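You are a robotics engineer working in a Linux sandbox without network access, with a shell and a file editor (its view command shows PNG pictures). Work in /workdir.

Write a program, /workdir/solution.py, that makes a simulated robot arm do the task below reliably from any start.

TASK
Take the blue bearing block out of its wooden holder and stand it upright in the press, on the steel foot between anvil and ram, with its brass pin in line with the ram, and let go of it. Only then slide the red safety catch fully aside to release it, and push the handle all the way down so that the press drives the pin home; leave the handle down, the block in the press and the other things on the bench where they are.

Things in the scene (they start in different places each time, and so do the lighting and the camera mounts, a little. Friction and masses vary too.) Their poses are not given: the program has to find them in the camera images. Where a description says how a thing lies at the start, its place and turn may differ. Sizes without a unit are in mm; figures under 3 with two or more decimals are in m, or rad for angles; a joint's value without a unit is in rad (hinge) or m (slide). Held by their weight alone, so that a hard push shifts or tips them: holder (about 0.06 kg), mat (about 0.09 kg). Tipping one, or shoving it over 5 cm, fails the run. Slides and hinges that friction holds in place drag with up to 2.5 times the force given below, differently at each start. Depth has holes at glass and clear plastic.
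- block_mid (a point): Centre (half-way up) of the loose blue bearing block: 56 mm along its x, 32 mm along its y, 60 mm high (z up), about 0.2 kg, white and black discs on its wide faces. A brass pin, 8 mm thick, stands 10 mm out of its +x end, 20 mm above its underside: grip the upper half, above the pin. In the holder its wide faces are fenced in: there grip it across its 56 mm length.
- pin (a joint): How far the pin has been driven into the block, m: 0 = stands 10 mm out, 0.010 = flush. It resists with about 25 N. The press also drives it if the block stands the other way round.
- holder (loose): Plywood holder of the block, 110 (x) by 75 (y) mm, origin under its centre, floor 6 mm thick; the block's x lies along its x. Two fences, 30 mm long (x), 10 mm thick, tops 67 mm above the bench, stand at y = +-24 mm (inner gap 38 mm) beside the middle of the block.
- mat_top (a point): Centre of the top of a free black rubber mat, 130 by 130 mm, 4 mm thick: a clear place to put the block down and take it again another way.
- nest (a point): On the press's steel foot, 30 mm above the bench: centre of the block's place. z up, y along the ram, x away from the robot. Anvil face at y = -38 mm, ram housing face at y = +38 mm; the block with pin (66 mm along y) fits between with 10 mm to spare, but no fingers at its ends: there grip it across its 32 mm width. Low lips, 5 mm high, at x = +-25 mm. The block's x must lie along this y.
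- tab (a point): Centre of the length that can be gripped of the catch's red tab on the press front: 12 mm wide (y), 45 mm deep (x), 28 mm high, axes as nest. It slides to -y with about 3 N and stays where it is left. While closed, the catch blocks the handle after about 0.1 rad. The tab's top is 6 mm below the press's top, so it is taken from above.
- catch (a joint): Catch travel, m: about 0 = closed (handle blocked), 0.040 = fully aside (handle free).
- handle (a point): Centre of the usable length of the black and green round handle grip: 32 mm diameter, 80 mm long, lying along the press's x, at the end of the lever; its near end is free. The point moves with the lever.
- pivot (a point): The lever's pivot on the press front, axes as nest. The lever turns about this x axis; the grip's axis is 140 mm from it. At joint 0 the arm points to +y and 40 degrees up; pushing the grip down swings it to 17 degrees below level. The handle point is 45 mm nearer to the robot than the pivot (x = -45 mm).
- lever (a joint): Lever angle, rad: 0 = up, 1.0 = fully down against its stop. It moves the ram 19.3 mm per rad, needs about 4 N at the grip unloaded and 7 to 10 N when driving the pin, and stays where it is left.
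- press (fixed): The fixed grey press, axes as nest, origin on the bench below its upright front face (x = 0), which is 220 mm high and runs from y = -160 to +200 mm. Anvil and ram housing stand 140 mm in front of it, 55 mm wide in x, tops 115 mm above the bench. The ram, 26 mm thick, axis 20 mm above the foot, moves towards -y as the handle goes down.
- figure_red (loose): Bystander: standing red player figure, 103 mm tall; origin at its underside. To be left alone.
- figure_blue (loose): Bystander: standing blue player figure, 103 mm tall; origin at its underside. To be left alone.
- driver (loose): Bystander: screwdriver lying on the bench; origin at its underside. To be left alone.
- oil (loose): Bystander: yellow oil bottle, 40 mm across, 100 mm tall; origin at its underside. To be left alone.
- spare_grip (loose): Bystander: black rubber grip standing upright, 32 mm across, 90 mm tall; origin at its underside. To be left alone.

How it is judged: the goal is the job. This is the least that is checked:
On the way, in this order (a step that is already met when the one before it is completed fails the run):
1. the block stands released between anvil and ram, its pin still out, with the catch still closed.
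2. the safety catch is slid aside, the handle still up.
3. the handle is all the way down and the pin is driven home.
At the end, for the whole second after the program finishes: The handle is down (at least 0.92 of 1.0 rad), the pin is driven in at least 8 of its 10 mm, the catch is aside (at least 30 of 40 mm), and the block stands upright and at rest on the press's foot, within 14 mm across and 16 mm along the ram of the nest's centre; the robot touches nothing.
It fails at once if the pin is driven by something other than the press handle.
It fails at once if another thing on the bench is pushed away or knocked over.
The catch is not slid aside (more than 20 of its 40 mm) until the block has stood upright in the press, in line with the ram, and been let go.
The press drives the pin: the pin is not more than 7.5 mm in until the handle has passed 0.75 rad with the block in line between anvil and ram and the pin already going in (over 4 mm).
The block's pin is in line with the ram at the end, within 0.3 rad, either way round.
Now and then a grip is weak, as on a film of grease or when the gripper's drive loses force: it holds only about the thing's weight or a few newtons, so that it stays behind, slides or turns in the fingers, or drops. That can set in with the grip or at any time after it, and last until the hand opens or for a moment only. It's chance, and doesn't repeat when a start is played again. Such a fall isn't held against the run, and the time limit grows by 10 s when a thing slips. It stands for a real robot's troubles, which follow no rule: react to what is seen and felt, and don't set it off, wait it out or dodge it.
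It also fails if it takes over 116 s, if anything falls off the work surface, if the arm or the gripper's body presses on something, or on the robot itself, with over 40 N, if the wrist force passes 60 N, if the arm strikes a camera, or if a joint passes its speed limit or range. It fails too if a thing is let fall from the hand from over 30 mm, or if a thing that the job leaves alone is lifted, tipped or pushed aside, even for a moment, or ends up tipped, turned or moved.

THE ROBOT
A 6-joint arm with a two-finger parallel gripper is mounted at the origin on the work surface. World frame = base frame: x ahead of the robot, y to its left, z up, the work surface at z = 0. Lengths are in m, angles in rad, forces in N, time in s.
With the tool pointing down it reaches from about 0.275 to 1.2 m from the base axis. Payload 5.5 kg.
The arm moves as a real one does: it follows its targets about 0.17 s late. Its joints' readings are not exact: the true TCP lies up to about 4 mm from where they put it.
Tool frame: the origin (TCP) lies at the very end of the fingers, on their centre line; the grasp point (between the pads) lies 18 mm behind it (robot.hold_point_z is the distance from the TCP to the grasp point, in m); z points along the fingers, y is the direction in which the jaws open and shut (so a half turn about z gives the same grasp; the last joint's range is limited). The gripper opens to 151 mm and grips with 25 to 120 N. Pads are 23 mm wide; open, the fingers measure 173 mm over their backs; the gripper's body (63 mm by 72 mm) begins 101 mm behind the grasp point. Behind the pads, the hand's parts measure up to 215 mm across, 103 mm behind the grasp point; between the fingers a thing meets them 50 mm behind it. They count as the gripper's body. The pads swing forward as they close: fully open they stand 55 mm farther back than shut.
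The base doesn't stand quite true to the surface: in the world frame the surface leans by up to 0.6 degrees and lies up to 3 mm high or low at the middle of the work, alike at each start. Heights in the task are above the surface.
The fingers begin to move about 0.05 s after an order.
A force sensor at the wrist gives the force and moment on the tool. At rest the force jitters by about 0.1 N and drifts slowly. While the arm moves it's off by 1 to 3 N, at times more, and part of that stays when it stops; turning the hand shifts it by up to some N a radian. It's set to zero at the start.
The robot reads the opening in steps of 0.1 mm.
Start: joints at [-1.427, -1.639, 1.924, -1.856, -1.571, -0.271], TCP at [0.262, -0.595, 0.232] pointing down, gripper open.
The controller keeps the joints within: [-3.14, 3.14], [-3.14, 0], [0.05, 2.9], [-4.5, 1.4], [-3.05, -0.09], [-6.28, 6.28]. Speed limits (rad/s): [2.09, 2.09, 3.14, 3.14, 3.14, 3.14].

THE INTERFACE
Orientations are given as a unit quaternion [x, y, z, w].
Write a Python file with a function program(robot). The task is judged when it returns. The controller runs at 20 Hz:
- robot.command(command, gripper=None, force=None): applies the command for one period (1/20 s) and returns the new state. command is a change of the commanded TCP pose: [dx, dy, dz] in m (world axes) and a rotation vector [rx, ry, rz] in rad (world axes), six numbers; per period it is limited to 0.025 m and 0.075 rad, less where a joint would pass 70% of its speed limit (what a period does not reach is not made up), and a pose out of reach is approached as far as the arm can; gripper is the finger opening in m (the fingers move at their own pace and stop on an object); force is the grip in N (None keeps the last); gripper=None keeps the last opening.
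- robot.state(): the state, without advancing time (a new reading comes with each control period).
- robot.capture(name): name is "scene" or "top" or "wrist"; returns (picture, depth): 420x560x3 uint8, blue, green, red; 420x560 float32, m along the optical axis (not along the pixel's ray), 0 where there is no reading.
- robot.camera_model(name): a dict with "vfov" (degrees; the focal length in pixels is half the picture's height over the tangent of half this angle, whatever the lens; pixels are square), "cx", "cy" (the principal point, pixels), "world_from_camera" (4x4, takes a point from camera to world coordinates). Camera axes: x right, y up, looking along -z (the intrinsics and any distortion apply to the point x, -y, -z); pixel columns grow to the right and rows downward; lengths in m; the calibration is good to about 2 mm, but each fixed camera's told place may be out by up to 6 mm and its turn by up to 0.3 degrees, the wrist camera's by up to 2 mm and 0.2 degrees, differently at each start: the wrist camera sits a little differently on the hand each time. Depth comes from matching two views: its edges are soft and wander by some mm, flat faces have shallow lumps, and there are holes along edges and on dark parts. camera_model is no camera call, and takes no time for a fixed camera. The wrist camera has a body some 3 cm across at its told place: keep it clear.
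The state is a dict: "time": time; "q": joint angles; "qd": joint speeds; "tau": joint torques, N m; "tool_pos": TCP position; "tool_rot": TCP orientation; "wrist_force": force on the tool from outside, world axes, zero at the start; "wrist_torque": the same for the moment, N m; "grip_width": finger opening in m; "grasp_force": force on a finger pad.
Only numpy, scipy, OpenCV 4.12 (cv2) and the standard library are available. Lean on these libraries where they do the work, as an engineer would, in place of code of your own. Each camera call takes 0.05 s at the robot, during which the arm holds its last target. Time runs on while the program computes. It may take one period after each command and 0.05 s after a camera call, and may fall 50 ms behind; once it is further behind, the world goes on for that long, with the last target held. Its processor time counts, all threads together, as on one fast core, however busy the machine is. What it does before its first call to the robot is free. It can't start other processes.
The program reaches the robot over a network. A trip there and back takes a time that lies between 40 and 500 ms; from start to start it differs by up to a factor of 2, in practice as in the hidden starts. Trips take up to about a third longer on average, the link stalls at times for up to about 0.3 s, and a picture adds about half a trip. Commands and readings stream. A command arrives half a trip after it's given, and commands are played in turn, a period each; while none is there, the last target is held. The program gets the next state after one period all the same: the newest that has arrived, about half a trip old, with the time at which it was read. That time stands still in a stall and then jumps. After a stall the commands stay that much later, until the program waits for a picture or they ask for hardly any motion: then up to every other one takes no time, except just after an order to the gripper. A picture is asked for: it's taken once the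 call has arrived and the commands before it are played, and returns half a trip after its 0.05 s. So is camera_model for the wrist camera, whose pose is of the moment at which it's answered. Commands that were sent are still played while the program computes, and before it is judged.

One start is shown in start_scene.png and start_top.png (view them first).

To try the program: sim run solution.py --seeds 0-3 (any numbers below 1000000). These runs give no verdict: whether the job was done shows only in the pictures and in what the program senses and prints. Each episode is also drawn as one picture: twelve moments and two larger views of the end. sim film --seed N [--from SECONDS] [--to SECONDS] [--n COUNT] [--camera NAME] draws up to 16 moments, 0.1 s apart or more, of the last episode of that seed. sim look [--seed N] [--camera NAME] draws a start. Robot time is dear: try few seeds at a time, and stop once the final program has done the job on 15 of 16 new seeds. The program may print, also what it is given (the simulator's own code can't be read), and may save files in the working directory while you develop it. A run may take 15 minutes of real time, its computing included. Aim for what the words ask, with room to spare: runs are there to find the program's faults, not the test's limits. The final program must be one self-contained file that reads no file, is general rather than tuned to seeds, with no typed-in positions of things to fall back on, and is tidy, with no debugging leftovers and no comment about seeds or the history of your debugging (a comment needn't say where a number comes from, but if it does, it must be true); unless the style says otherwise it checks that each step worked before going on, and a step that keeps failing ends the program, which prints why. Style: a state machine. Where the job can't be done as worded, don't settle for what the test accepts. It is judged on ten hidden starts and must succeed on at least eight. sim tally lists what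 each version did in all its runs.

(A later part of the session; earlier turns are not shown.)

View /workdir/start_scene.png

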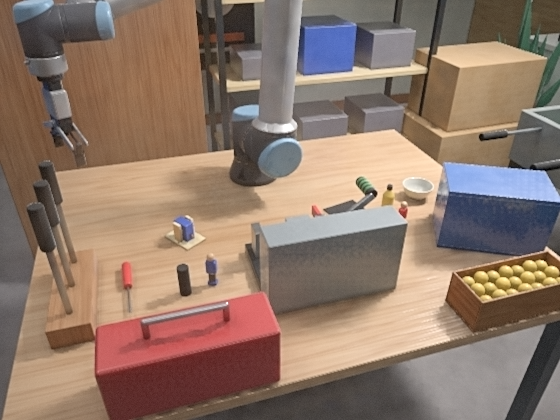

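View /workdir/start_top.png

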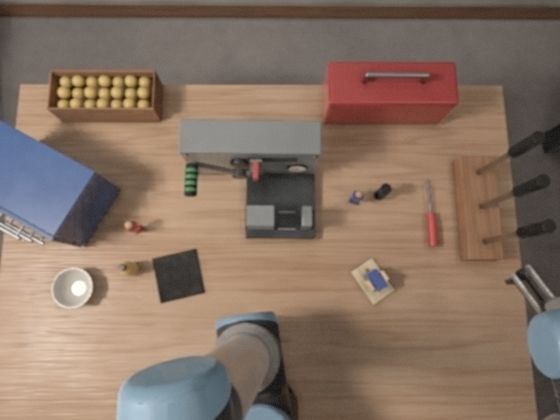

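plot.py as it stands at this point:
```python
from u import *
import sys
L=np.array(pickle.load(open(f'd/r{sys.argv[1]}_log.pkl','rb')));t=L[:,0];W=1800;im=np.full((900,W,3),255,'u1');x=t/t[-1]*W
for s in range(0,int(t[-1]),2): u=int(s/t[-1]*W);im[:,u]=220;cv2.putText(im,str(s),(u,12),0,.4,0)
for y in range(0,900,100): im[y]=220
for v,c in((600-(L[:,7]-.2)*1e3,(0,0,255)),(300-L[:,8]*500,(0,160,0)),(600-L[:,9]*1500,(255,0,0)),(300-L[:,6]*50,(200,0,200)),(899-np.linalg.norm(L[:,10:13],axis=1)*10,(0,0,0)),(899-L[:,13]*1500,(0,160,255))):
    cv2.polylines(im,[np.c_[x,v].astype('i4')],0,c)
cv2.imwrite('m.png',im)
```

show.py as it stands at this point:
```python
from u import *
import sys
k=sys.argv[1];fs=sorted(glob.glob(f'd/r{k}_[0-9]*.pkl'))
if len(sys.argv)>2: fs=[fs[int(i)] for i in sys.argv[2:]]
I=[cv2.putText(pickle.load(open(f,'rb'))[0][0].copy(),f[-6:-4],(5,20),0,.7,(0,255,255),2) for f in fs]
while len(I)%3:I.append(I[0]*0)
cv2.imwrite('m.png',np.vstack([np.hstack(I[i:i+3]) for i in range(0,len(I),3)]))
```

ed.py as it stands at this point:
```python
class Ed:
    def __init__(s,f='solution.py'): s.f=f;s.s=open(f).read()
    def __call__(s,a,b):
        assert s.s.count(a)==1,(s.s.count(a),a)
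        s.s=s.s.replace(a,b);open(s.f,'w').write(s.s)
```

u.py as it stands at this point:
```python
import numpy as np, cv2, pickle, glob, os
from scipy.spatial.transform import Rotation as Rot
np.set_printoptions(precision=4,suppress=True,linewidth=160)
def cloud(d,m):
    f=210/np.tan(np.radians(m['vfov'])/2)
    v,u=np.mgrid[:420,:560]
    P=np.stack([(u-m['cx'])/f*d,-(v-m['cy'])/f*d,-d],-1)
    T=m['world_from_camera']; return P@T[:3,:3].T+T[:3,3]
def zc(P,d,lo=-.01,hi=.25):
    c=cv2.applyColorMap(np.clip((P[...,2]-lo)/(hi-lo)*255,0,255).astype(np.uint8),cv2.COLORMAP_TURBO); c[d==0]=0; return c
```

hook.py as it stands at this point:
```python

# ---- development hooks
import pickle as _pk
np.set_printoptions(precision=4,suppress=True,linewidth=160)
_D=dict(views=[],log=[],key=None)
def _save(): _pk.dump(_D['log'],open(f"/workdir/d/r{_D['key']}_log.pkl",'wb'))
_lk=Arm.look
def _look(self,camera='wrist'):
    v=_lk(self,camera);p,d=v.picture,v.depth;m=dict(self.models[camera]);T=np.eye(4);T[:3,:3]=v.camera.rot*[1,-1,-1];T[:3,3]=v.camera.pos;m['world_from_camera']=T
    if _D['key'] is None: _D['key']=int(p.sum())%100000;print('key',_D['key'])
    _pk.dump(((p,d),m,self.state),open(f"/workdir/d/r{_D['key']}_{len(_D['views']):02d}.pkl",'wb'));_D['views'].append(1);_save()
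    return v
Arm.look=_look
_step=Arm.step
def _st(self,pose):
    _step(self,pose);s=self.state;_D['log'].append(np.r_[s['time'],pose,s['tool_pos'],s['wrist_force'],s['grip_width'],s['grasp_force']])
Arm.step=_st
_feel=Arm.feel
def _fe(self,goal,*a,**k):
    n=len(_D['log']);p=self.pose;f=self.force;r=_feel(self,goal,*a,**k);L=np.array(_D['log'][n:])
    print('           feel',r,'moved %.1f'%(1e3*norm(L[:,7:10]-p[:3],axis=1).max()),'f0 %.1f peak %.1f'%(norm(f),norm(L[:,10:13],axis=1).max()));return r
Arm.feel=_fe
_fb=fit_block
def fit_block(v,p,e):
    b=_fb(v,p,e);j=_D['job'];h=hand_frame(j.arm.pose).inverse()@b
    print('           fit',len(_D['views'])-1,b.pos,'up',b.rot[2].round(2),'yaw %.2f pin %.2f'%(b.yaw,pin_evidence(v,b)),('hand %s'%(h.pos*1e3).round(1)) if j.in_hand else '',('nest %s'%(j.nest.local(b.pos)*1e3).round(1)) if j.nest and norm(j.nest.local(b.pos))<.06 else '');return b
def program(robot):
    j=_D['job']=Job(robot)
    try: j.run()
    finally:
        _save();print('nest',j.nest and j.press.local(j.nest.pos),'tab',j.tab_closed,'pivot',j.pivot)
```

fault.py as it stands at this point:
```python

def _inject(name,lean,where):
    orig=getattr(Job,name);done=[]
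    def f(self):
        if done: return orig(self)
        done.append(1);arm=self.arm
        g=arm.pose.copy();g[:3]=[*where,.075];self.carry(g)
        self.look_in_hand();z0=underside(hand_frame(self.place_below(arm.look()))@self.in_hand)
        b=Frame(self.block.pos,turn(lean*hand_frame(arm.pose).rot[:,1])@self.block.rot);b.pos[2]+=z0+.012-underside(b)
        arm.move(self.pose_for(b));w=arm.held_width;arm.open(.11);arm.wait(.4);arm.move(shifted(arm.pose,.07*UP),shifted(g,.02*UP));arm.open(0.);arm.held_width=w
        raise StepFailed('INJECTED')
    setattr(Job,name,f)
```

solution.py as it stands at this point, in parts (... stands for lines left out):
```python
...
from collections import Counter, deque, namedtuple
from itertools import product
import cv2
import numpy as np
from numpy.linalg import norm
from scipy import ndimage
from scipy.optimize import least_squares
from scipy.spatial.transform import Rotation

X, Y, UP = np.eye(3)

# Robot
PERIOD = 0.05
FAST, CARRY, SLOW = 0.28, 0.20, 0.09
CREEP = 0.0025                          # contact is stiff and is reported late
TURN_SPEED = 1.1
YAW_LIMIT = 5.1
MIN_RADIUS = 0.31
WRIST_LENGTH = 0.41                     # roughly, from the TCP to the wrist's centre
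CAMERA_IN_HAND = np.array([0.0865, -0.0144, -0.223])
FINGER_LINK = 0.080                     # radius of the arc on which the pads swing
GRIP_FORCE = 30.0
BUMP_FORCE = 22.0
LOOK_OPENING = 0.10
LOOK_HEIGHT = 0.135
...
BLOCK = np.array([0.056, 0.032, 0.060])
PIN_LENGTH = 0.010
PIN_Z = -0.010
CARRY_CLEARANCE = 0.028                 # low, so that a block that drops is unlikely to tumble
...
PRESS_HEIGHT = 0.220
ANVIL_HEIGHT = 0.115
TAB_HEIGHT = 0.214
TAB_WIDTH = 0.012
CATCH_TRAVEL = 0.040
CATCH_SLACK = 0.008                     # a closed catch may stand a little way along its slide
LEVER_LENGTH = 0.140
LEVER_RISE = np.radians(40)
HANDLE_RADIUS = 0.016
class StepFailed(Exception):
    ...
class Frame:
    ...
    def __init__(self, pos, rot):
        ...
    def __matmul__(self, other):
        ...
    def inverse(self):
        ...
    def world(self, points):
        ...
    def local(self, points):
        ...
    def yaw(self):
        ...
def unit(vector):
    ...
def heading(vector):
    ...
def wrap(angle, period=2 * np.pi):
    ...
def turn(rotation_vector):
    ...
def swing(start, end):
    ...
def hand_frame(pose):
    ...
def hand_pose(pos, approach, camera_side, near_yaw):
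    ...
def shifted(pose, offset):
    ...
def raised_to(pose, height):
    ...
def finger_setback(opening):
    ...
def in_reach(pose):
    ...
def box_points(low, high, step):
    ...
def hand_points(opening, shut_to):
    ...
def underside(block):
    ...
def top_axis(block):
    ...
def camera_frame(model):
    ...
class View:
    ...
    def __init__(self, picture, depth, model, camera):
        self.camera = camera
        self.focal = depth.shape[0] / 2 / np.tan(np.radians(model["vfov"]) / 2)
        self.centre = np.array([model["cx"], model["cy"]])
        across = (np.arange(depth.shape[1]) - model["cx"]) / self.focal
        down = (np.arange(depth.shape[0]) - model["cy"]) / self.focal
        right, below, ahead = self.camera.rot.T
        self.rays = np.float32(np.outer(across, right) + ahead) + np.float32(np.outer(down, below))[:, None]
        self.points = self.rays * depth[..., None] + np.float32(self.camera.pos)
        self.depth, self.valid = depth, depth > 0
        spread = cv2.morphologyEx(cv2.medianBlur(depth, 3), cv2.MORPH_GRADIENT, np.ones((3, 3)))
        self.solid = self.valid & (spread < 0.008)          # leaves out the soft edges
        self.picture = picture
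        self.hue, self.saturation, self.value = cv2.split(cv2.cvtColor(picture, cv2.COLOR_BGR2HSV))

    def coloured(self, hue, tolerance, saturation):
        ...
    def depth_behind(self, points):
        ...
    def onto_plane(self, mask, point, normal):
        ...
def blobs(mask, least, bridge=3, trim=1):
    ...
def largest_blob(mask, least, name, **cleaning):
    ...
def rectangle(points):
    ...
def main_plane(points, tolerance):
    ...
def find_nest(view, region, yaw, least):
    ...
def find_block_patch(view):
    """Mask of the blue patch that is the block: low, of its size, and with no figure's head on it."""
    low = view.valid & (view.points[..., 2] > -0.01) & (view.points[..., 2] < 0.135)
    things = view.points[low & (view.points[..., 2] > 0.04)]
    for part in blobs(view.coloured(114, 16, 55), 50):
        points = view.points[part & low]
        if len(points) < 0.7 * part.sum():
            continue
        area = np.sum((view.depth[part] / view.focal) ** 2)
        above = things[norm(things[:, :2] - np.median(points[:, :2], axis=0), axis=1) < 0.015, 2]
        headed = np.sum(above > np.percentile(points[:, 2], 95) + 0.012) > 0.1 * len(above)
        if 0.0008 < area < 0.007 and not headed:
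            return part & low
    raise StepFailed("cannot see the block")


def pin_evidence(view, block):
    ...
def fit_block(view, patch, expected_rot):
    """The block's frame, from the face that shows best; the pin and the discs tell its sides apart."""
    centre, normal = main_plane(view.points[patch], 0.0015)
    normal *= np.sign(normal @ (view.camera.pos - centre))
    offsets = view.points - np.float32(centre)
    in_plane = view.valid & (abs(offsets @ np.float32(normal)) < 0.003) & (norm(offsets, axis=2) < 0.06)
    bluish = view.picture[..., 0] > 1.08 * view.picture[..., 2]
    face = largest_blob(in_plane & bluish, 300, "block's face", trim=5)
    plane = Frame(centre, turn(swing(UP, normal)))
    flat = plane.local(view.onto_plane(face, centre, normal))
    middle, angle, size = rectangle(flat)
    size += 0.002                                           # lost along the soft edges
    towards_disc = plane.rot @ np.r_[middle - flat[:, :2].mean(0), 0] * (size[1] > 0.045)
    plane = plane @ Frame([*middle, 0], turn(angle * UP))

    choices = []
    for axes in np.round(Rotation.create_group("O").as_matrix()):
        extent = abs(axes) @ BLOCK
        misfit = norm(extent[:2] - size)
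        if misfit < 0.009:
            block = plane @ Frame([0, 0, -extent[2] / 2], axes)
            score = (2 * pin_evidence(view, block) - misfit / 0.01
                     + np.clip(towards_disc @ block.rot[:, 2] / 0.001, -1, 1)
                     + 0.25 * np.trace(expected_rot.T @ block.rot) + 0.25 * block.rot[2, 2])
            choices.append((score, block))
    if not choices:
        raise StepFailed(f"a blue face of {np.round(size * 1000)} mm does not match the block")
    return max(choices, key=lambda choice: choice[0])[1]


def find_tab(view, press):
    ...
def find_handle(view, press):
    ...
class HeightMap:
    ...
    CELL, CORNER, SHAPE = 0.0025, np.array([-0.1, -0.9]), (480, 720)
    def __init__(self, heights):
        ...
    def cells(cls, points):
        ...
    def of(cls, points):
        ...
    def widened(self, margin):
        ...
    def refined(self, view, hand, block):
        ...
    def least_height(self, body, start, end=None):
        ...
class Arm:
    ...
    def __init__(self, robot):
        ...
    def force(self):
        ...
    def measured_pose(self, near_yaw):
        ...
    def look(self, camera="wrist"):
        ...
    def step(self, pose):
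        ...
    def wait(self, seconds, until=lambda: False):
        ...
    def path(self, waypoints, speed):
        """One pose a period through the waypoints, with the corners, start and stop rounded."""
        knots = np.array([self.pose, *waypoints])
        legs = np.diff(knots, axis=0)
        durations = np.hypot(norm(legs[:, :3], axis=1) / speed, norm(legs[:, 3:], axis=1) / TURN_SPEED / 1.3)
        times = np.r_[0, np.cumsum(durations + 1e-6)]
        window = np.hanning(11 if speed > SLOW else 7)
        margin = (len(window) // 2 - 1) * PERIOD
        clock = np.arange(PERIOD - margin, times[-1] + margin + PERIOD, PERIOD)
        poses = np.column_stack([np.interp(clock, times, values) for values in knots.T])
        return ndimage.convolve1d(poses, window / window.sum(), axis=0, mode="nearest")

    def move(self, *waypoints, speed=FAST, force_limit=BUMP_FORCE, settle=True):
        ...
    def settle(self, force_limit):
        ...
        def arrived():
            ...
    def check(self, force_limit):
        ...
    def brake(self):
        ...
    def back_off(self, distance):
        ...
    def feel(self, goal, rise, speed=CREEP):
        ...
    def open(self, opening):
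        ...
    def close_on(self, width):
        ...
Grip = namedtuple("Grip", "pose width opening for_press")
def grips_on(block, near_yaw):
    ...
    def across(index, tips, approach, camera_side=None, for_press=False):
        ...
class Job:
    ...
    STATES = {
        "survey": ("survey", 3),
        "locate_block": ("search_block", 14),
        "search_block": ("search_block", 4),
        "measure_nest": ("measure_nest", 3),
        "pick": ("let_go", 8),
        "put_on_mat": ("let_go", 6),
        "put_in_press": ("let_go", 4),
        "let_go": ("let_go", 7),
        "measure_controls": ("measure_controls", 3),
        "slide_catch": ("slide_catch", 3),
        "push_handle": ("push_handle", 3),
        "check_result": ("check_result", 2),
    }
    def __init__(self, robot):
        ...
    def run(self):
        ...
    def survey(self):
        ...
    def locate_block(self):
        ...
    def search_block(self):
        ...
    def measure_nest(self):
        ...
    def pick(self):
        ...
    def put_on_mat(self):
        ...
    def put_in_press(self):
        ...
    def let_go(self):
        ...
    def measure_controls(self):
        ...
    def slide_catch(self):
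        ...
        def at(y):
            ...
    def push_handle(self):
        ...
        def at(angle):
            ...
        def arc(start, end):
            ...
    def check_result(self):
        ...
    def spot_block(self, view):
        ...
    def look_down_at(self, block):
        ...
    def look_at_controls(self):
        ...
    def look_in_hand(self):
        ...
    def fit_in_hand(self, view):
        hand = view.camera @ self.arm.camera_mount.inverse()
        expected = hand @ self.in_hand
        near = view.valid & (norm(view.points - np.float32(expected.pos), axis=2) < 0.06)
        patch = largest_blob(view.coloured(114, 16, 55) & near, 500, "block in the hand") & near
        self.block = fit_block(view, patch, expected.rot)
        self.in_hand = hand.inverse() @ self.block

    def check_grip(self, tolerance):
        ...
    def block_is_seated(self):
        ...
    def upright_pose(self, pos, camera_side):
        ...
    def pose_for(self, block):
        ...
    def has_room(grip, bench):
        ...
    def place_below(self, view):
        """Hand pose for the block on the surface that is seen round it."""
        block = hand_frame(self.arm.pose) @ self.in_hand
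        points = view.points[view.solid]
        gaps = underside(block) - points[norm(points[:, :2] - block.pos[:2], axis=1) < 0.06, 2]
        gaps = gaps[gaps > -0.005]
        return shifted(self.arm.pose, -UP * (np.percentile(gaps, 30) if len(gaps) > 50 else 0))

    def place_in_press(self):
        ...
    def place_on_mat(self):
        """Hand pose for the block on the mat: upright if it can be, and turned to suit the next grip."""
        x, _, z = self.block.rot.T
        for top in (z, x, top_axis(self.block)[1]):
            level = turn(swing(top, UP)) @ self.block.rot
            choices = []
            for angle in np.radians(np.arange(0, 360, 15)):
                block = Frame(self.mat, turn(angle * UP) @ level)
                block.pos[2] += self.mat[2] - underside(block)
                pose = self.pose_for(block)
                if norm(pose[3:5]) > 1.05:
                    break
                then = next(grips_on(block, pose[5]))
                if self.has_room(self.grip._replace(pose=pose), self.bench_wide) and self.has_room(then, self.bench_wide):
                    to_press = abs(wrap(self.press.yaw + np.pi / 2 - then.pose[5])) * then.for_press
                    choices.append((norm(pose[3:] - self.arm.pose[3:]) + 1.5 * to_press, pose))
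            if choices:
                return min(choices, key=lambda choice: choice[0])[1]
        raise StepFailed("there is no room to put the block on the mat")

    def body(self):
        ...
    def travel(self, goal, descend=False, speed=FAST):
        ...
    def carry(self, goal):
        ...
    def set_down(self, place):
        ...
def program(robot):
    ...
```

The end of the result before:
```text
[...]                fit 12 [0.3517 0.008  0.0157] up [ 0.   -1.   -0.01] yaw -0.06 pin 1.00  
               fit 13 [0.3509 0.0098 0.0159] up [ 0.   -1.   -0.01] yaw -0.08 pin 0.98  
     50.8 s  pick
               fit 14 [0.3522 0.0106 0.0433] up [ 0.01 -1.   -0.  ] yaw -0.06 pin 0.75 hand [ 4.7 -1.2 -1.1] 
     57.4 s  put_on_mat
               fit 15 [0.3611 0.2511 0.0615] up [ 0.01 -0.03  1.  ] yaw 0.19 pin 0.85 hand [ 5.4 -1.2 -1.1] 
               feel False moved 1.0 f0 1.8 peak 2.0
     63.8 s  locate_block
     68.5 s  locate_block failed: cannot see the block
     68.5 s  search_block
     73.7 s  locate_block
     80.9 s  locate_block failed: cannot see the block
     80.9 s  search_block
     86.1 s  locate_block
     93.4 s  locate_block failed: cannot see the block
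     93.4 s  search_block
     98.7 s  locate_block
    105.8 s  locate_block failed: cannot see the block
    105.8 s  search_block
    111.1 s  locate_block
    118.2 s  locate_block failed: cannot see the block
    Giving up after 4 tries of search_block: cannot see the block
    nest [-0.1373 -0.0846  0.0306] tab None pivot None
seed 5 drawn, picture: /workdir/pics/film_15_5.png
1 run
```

```bash
cd /workdir; python3 plot.py 13496; cp m.png m2.png; python3 show.py 13496 8 9 10 11 12 13
```

View /workdir/m.png

View /workdir/m2.png

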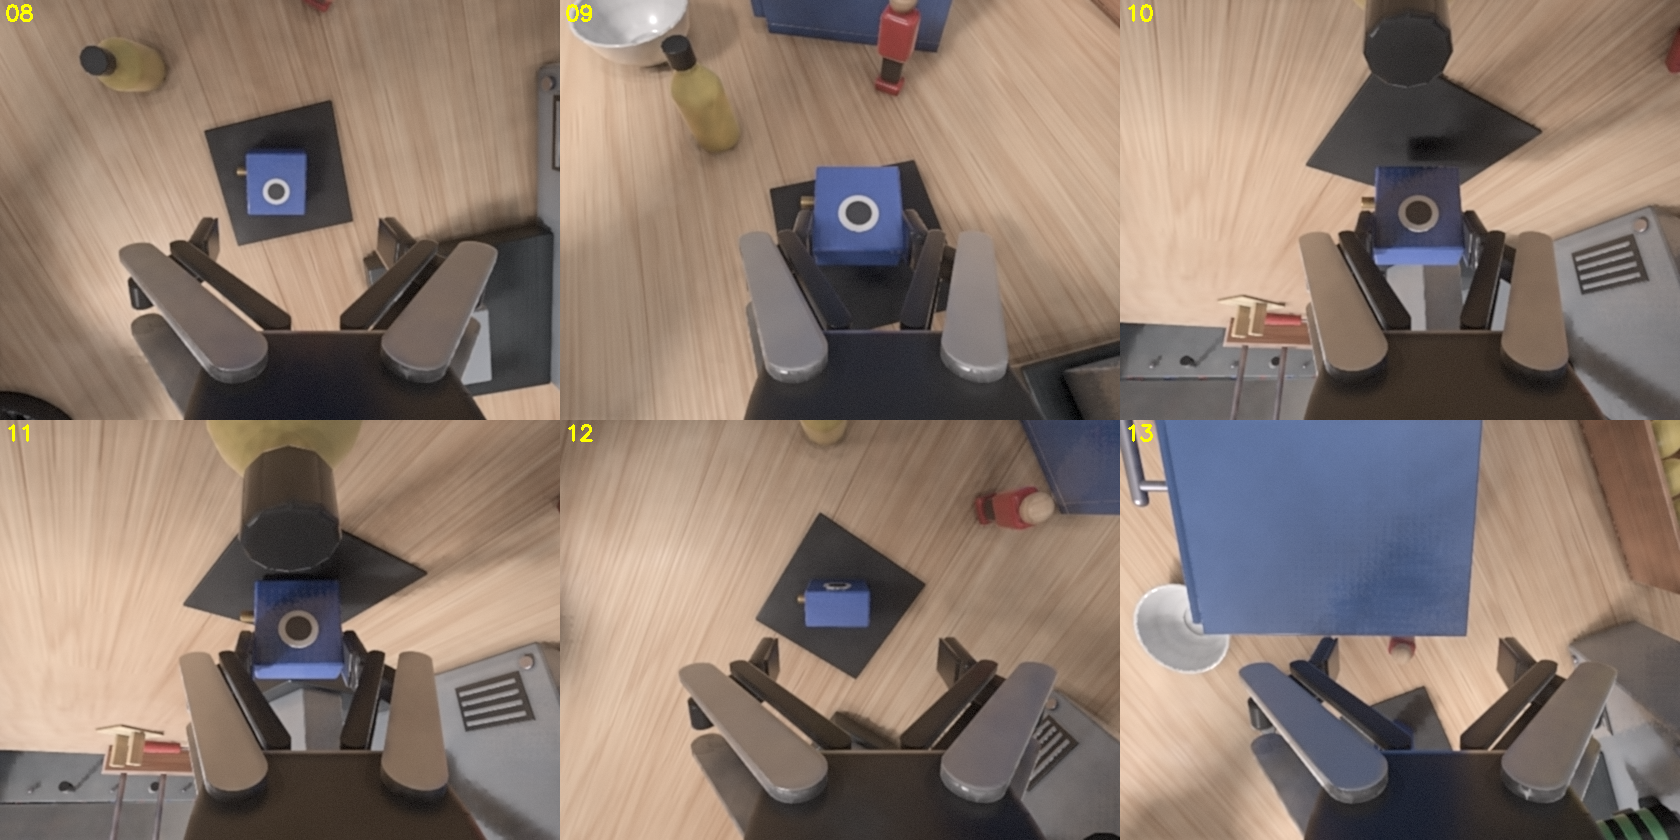

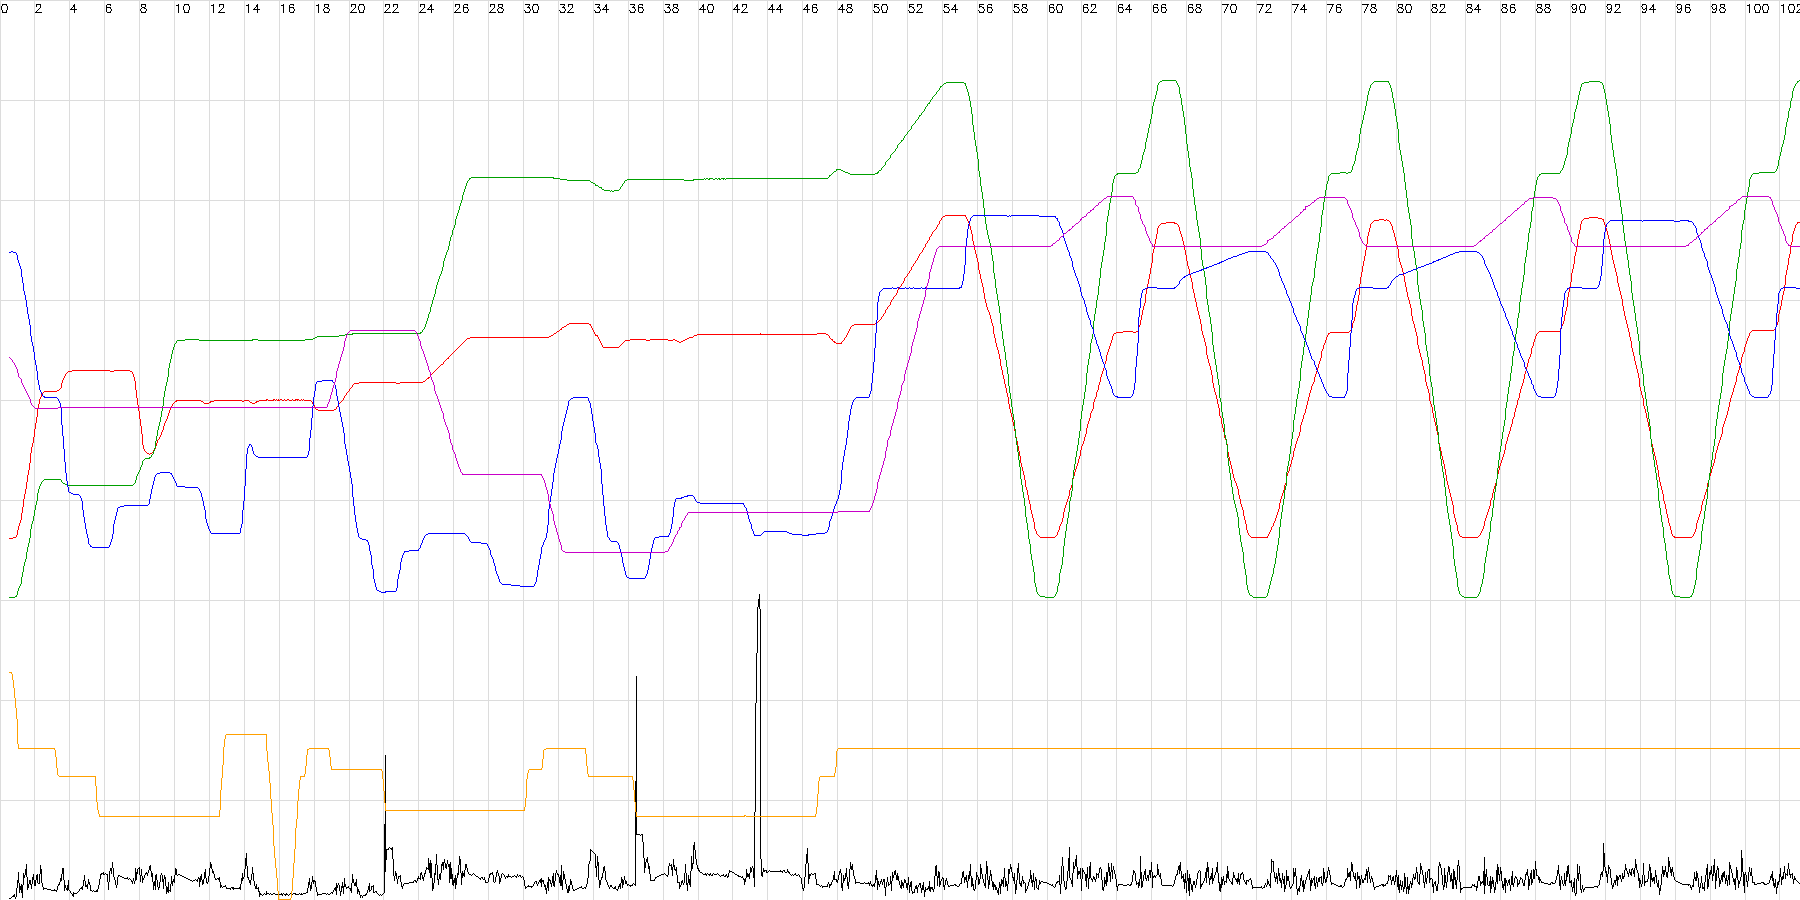

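```bash
cd /workdir; python3 - <<'E'
from ed import *
rep=Ed()
rep('''        if 0.0008 < area < 0.007 and not headed:
''','''        length, width = rectangle(points)[2]
        if area > 0.0008 and 0.035 < length < 0.10 and width > 0.018 and not headed:
''')
rep("things = view.points[low & (view.points[..., 2] > 0.04)]","things = view.points[view.valid & (view.points[..., 2] > 0.04) & (view.points[..., 2] < 0.135)]")
rep("things = view.points[view.valid & (view.points[..., 2] > 0.04) & (view.points[..., 2] < 0.135)]","things = view.points[low & (view.points[..., 2] > 0.04)]")
rep('''        if len(points) < 0.7 * part.sum():
''','''        cut_off = part[[0, -1]].any() or part[:, [0, -1]].any()
        if cut_off or len(points) < 0.7 * part.sum():
''')
E
cat > t4.py <<'E'
from u import *
import solution as S
from solution import *
import sys
ims=[]
lb=S.largest_blob
def f(m,l,name,**k):
    r=lb(m,l,name,**k);global F;F=r;return r
S.largest_blob=f
rc=S.rectangle
def g(p):
    r=rc(p);global SZ;SZ=r[2];return r
S.rectangle=g
for fn in sys.argv[1:]:
    (I,d),m,s=pickle.load(open(f'd/r{fn}.pkl','rb'));v=View(I,d,m,camera_frame(m));h=Frame(s['tool_pos'],Rot.from_quat(s['tool_rot']).as_matrix())
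    try:
        if s['grasp_force']>1:
            near=v.valid&(norm(v.points-h.pos,axis=2)<.06);p=lb(v.coloured(114,16,55)&near,500,'b')&near
        else:p=find_block_patch(v)
        b=fit_block(v,p,np.eye(3));print(fn,SZ*1e3,h.local(b.pos)*1e3,b.rot[2],pin_evidence(v,b),s['q'])
        J=I.copy();J[F&~cv2.erode(F.astype('u1'),np.ones((3,3))).astype(bool)]=(0,255,255)
    except StepFailed as e: print(fn,e);J=I
    ims.append(np.vstack([cv2.resize(x[130:300,210:390],None,fx=1.5,fy=1.5) for x in (J,zc(v.points,d,0,.1))]))
cv2.imwrite('m.png',np.hstack(ims))
E
python3 t4.py 13496_{09,10,11,12} 7800_{15,16}; python3 -c "
from u import *
L=np.array(pickle.load(open('d/r13496_log.pkl','rb')));L=L[(L[:,0]>38.6)&(L[:,0]<43)];print(np.c_[L[:,0],(L[:,7:10]-L[:,1:4])*1e3,L[:,4:7]][::2])"
```

View /workdir/m.png

```text
13496_09 [61.2442 57.9746] [ 3.6087 -1.9801 -0.0077] [ 0.0021 -1.     -0.0064] 0.0 [-0.5604 -1.8748  2.6864 -2.1558 -0.8121  4.3894]
13496_10 [58.6866 34.8823] [ 8.9521 -1.0287 -2.3236] [-0.0301  0.0407  0.9987] 0.3125 [ 0.6773 -1.4696  2.3003 -2.225  -2.3369  4.9922]
13496_11 [61.7006 56.8961] [ 7.8403 -1.6817  2.078 ] [-0.008  -0.0652  0.9978] 0.8541666666666667 [ 0.6773 -1.4382  2.313  -2.2691 -2.3374  4.9919]
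13496_12 [55.5304 32.3116] [  3.8112 -15.2435 102.4424] [0.001  0.0084 1.    ] 0.9583333333333334 [ 0.1575 -1.7781  2.2235 -2.0165 -1.5709  4.391 ]
7800_15 [60.9867 56.9978] [ 5.4028 -1.324  -1.1852] [ 0.0093 -0.0259  0.9996] 0.8541666666666666 [-0.4808 -1.8377  2.5229 -1.6838 -0.9927 -5.5608]
7800_16 [55.8242 33.0015] [  1.4677 -15.2027 102.1481] [0.0025 0.0036 1.    ] 1.0 [ 0.2015 -2.0189  2.3744 -1.9262 -1.5707 -4.6961]
[[ 38.6167  -1.6763  -0.3965 -12.922    0.3135  -0.289   -4.801 ]
 [ 38.725   -2.6863  -0.4145  -6.8326   0.189   -0.2994  -4.7317]
 [ 38.8333  -4.3066  -0.3666  -5.2934   0.0644  -0.3099  -4.6623]
 [ 38.9167  -5.3875  -0.5937  -5.3966  -0.0602  -0.3203  -4.593 ]
 [ 39.0333  -5.7132  -1.2405  -5.3354  -0.1848  -0.3307  -4.5236]
 [ 39.1167  -5.4433  -1.599   -4.822   -0.3093  -0.3412  -4.4543]
 [ 39.225   -4.9585  -2.1019  -4.3597  -0.4339  -0.3516  -4.3849]
 [ 39.325   -4.5299  -2.505   -3.2571  -0.5522  -0.3615  -4.3191]
 [ 39.425   -4.048   -2.7405  -0.2564  -0.6396  -0.3688  -4.2704]
 [ 39.5167  -3.6012  -2.8766   3.2738  -0.6799  -0.3722  -4.2479]
 [ 39.6167  -3.0763  -2.9105   5.1113  -0.6875  -0.3728  -4.2437]
 [ 39.7333  -2.1846  -2.2841   4.5253  -0.6876  -0.3728  -4.2437]
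 [ 39.8     -1.5834  -1.6119   3.4824  -0.6876  -0.3728  -4.2437]
 [ 39.9333  -0.7445  -0.5164   1.0486  -0.6876  -0.3728  -4.2437]
 [ 40.      -0.4969  -0.2276   0.4185  -0.6876  -0.3728  -4.2437]
 [ 40.1167  -0.2659  -0.0798  -0.0594  -0.6876  -0.3728  -4.2437]
 [ 40.1917  -0.1932  -0.0738  -0.13    -0.6876  -0.3728  -4.2437]
 [ 40.325   -0.1582  -0.0792  -0.132   -0.6876  -0.3728  -4.2437]
 [ 40.4167  -0.1545  -0.0712  -0.1482  -0.6876  -0.3728  -4.2437]
 [ 40.5333  -0.1422  -0.0553  -0.1345  -0.6876  -0.3728  -4.2437]
 [ 40.6333  -0.1716  -0.0561  -0.1464  -0.6876  -0.3728  -4.2437]
 [ 40.7083  -0.1645  -0.0565  -0.1464  -0.6876  -0.3728  -4.2437]
 [ 40.7833  -0.1547  -0.0447  -0.1401  -0.6876  -0.3728  -4.2437]
 [ 40.9083  -0.1481  -0.0734  -0.1559  -0.6876  -0.3728  -4.2437]
 [ 41.025   -0.141   -0.0381  -0.1452  -0.6876  -0.3728  -4.2437]
 [ 41.125   -0.1766  -0.0976  -0.1752  -0.6876  -0.3728  -4.2437]
 [ 41.2083  -0.1669  -0.0763  -0.1679  -0.6876  -0.3728  -4.2437]
 [ 41.3083  -0.026   -0.0165  -0.0246  -0.6796  -0.3685  -4.2501]
 [ 41.4333  -0.13    -0.0464  -0.1256  -0.6847  -0.3712  -4.246 ]
 [ 41.5333  -0.1687  -0.0575  -0.1549  -0.6876  -0.3728  -4.2437]
 [ 41.625   -0.1333  -0.0368  -0.1264  -0.6876  -0.3728  -4.2437]
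 [ 41.7333  -0.101   -0.0622  -0.0752  -0.6876  -0.3728  -4.2437]
 [ 41.8167  -0.0685  -0.0164  -0.053   -0.6876  -0.3728  -4.2437]
 [ 42.2917  -0.0069  -0.0094   0.8174  -0.6876  -0.3728  -4.2437]
 [ 42.4     -0.0194  -0.0013   4.0022  -0.6876  -0.3728  -4.2437]
 [ 42.5     -0.0183  -0.0015   7.966   -0.6876  -0.3728  -4.2437]
 [ 42.6      0.0054   0.0495  11.484   -0.6876  -0.3728  -4.2437]
 [ 42.6833   0.0608   0.0524  13.9921  -0.6876  -0.3728  -4.2437]
 [ 42.7833   0.0257   0.0365  14.8689  -0.6876  -0.3728  -4.2437]
 [ 42.9      0.0456   0.0394  13.0315  -0.6876  -0.3728  -4.2437]]
```

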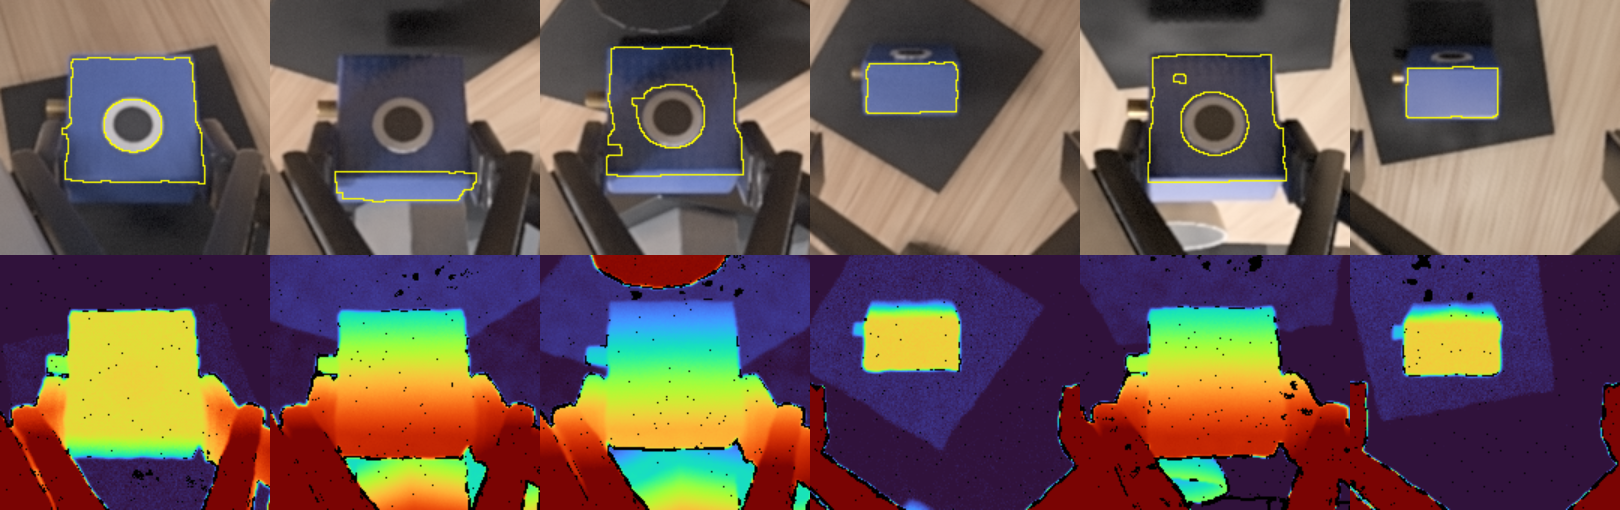

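```bash
cd /workdir; python3 - <<'E'
from ed import *
rep=Ed()
rep("TURN_SPEED = 1.1","TURN_SPEED = 1.3");rep(" / TURN_SPEED / 1.3"," / TURN_SPEED")
rep("        self.picture = picture\n","        self.bluish = picture[..., 0] > 1.08 * picture[..., 2]      # true of shaded blue faces too\n")
rep("    bluish = view.picture[..., 0] > 1.08 * view.picture[..., 2]\n","")
rep("in_plane & bluish","in_plane & view.bluish")
rep("largest_blob(view.coloured(114, 16, 55) & near, 500","largest_blob(view.bluish & near, 500")
rep('''        return shifted(self.arm.pose, -UP * (np.percentile(gaps, 30) if len(gaps) > 50 else 0))
''','''        gap = np.percentile(gaps, 30) if len(gaps) > 50 else 0
        doubt = 0.004 * norm(self.arm.pose[3:5])            # a leaning hand sees heights less well
        return shifted(self.arm.pose, (doubt - gap) * UP)
''')
rep('''        x, _, z = self.block.rot.T
        for top in''','''        x, _, z = self.block.rot.T
        roomy = self.bench_wide.widened(0.025)
        for top in''')
rep('''                if self.has_room(self.grip._replace(pose=pose), self.bench_wide) and self.has_room(then, self.bench_wide):
''','''                grips = self.grip._replace(pose=pose), then
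                if all(self.has_room(grip, self.bench_wide) for grip in grips):
                    cramped = not all(self.has_room(grip, roomy) for grip in grips)
''')
rep("+ 1.5 * to_press, pose))","+ 1.5 * to_press + 2 * cramped, pose))")
h=Ed('hook.py')
h("v=_lk(self,camera);p,d=v.picture,v.depth;","v=_lk(self,camera);p,d=v.pic,v.depth;")
h("_lk=Arm.look","_vi=View.__init__\ndef _v(s,p,*a): _vi(s,p,*a);s.pic=p\nView.__init__=_v\n_lk=Arm.look")
f=Ed('fault.py');f("z0+.012","z0+.006")
f("    setattr(Job,name,f)\n",'''    setattr(Job,name,f)
def _drop(cond):
    st=Arm.step;n=[0]
    def f(self,pose):
        j=_D['job']
        if n[0]==0 and self.held_width and cond(j): n[0]=1;print('DROP',self.state['time'],pose)
        if 0<n[0]<4:
            n[0]+=1;o=self.opening;self.opening=self.held_width+.006;st(self,pose);self.opening=o
        else: st(self,pose)
    Arm.step=f
''')
E
python3 t4.py 13496_{02,07,09,10,11} 7800_{05,09,15}
(cat solution.py hook.py fault.py; echo "_inject('put_in_press',1.1,(.40,-.02))") > f1.py
(cat solution.py hook.py fault.py; echo "_drop(lambda j:j.nest and abs(j.nest.local(j.arm.pose[:3])[1])<.02 and j.nest.local(j.arm.pose[:3])[0]>-.03)") > f2.py
(cat solution.py hook.py fault.py; echo "_drop(lambda j:j.arm.pose[1]>-.1)") > f3.py
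sim run f1.py --seeds 6; sim run f2.py --seeds 7; sim run f3.py --seeds 8
```

```text
13496_02 [58.3036 33.3849] [ 0.4035 -1.758  -1.397 ] [ 0.0051 -0.0001  1.    ] 0.0 [-1.025  -1.646   2.2613 -2.1858 -1.5709  1.1311]
13496_07 [62.0359 56.7947] [-0.8787 -1.2283 -9.8421] [ 0.0011 -1.     -0.001 ] 1.0 [ 0.1501 -1.6955  2.3586 -2.2339 -1.5724  3.6419]
13496_09 [61.2442 57.9746] [ 3.6087 -1.9801 -0.0077] [ 0.0021 -1.     -0.0064] 0.0 [-0.5604 -1.8748  2.6864 -2.1558 -0.8121  4.3894]
13496_10 [58.6866 34.8823] [ 8.9521 -1.0287 -2.3236] [-0.0301  0.0407  0.9987] 0.3125 [ 0.6773 -1.4696  2.3003 -2.225  -2.3369  4.9922]
13496_11 [61.7006 56.8961] [ 7.8403 -1.6817  2.078 ] [-0.008  -0.0652  0.9978] 0.8541666666666667 [ 0.6773 -1.4382  2.313  -2.2691 -2.3374  4.9919]
7800_05 [57.6068 33.6644] [ 0.4579 -0.9805 -1.4902] [0.007  0.0071 0.9999] 0.0 [-0.9662 -1.6863  2.296  -2.1801 -1.5707  1.2424]
7800_09 [56.8982 33.1461] [ 1.0137 -1.2713  0.8961] [-0.0081  0.0091  0.9999] 0.7916666666666666 [ 0.2016 -1.9097  2.4592 -2.12   -1.5708 -1.2533]
7800_15 [60.9867 56.9978] [ 5.4028 -1.324  -1.1852] [ 0.0093 -0.0259  0.9996] 0.8541666666666666 [-0.4808 -1.8377  2.5229 -1.6838 -0.9927 -5.5608]
seed 6: stopped at 32.01 s: the arm or the gripper's body pressed on something with over 40 N (gripper body on press_c2) (32.01 s, 0.17 s of it while the program computed)
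  peaks (forces smoothed over 0.04 s; joint_speed as a share of its limit): {'wrist_N': 43.5, 'joint_speed': 0.47}
  printed:
      0.0 s  survey
    key 47158
      0.5 s  locate_block
               fit 1 [ 0.5107 -0.2678  0.0395] up [ 0.01 -0.    1.  ] yaw -0.20 pin 0.88  
      3.5 s  pick
               fit 2 [ 0.5115 -0.2682  0.0669] up [0.01 0.   1.  ] yaw -0.18 pin 0.00 hand [ 0.2 -0.9 -1.4] 
      7.7 s  put_on_mat
               fit 3 [0.3599 0.2382 0.0619] up [-0.  0.  1.] yaw 1.63 pin 0.00 hand [ 0.2 -0.9 -1.6] 
               feel False moved 1.1 f0 2.4 peak 2.4
     16.9 s  locate_block
               fit 4 [0.3594 0.2382 0.035 ] up [-0.   -0.01  1.  ] yaw 1.64 pin 0.35  
     18.5 s  measure_nest
     21.4 s  pick
               fit 6 [0.3582 0.2372 0.0623] up [-0.01 -0.    1.  ] yaw 1.63 pin 1.00 hand [-1.  -1.2  1.1] 
     26.8 s  put_in_press
               fit 7 [ 0.3988 -0.0208  0.0739] up [-0.01  0.    1.  ] yaw 1.64 pin 1.00 hand [-0.7 -1.2  1.1] 
    nest [-0.1371 -0.0819  0.0322] tab None pivot None
seed 6 drawn, picture: /workdir/pics/film_16_6.png
1 run
seed 7: ran (66.06 s, 0.31 s of it while the program computed)
  peaks (forces smoothed over 0.04 s; joint_speed as a share of its limit): {'wrist_N': 26.48, 'joint_speed': 0.42}
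  printed:
      0.0 s  survey
    key 68681
      0.6 s  locate_block
               fit 1 [ 0.4408 -0.2683  0.0392] up [-0.   -0.01  1.  ] yaw 0.40 pin 0.62  
      3.6 s  pick
               fit 2 [ 0.443  -0.2686  0.0663] up [ 0. -0.  1.] yaw 0.40 pin 0.00 hand [ 1.1 -2.  -1.2] 
      8.0 s  put_on_mat
               fit 3 [0.3857 0.1862 0.0618] up [-0.  0.  1.] yaw 1.46 pin 0.00 hand [ 1.1 -2.  -1.1] 
               feel False moved 1.0 f0 2.7 peak 2.8
     16.6 s  locate_block
               fit 4 [0.3847 0.1862 0.0352] up [-0.01  0.    1.  ] yaw 1.43 pin 0.50  
     18.2 s  measure_nest
     21.3 s  pick
               fit 6 [0.3825 0.185  0.0622] up [-0.01 -0.01  1.  ] yaw 1.46 pin 0.58 hand [-1.5 -2.1  1.4] 
     26.9 s  put_in_press
               fit 7 [ 0.4433 -0.0017  0.0622] up [-0. -0.  1.] yaw 1.47 pin 0.96 hand [-1.5 -2.   1.4] 
    DROP 30.4083 [ 0.524  -0.005   0.0816  0.0119  0.0099  1.5136]
               fit 8 [ 0.5468 -0.0125  0.0664] up [0.   0.04 1.  ] yaw 1.58 pin 0.42 hand [-6.3 -2.8 15.2] nest [-1.1 -9.5 34.1]
               feel False moved 1.1 f0 2.5 peak 2.5
               fit 9 [ 0.5481 -0.0061  0.0624] up [-0.01 -0.01  1.  ] yaw 1.57 pin 0.00  nest [-0.2 -3.1 30.1]
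     36.2 s  measure_controls
     39.5 s  slide_catch
               feel True moved 10.2 f0 4.6 peak 20.4
             the catch is 39.9 mm aside
     49.2 s  push_handle
               feel True moved 5.0 f0 6.4 peak 27.0
             the handle is 0.99 rad down
     62.6 s  check_result
               fit 13 [ 0.55   -0.0136  0.0631] up [-0.01 -0.01  1.  ] yaw 1.50 pin 0.00  nest [  2.1 -10.5  30.7]
    Done: the block is in the press and the handle is down.
    nest [-0.1366 -0.0831  0.0324] tab [-0.0554  0.0061  0.2172] pivot [-0.0714  0.049   0.1497]
seed 7 drawn, picture: /workdir/pics/film_17_7.png
1 run
seed 8: ran (72.58 s, 0.37 s of it while the program computed)
  peaks (forces smoothed over 0.04 s; joint_speed as a share of its limit): {'wrist_N': 21.96, 'joint_speed': 0.69}
  printed:
      0.0 s  survey
    key 61278
      0.4 s  locate_block
               fit 1 [ 0.4445 -0.3272  0.0389] up [ 0. -0.  1.] yaw -0.15 pin 0.56  
      3.0 s  pick
               fit 2 [ 0.4461 -0.3275  0.0622] up [-0.    0.01  1.  ] yaw -0.17 pin 0.00 hand [ 0.1 -1.7  2.7] 
      7.0 s  put_on_mat
    DROP 9.3333 [ 0.3588 -0.0829  0.0739 -0.0028 -0.0043 -1.2516]
     10.0 s  put_on_mat failed: the block slipped out of the hand
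     10.0 s  let_go
     11.3 s  locate_block
               fit 3 [ 0.3442 -0.0379  0.0176] up [-0.01 -1.   -0.  ] yaw 0.28 pin 0.98  
     12.8 s  pick
               fit 4 [ 0.3455 -0.0348  0.0413] up [ 0.   -1.    0.02] yaw 0.30 pin 0.79 hand [ 0.7 -2.2  0.4] 
     19.0 s  put_on_mat
               fit 5 [0.377  0.205  0.0619] up [-0.03  0.    1.  ] yaw -2.84 pin 0.96 hand [ 1.  -2.   0.3] 
               feel False moved 1.2 f0 3.7 peak 3.7
     26.2 s  locate_block
               fit 6 [0.3763 0.2053 0.0347] up [-0.  0.  1.] yaw -2.82 pin 0.75  
     28.2 s  measure_nest
     30.6 s  pick
               fit 8 [0.3791 0.2041 0.062 ] up [-0.01 -0.    1.  ] yaw -2.85 pin 0.88 hand [-2.3 -2.   1.1] 
     36.3 s  put_in_press
               fit 9 [ 0.4154 -0.0323  0.0617] up [0.01 0.   1.  ] yaw 1.64 pin 0.77 hand [-2.5 -2.1  1.1] 
               fit 10 [ 0.5202 -0.0259  0.0798] up [-0. -0.  1.] yaw 1.64 pin 0.08 hand [-3.1 -1.9  1.1] nest [ 0.  -5.4 47.8]
               feel False moved 1.2 f0 3.1 peak 3.2
               fit 11 [ 0.5193 -0.0253  0.0621] up [-0.01 -0.    1.  ] yaw 1.62 pin 0.00  nest [-0.9 -4.8 30.2]
     45.7 s  measure_controls
     48.8 s  slide_catch
               feel True moved 6.6 f0 6.3 peak 24.0
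             the catch is 36.3 mm aside
     57.1 s  push_handle
               feel True moved 4.3 f0 6.2 peak 22.0
             the handle is 0.99 rad down
     69.3 s  check_result
               fit 15 [ 0.5233 -0.0316  0.0625] up [-0.   -0.02  1.  ] yaw 1.60 pin 0.00  nest [  2.7 -11.3  30.6]
    Done: the block is in the press and the handle is down.
    nest [-0.1384 -0.0823  0.0319] tab [-0.0567  0.0039  0.2161] pivot [-0.0731  0.0512  0.1487]
seed 8 drawn, picture: /workdir/pics/film_18_8.png
1 run
```

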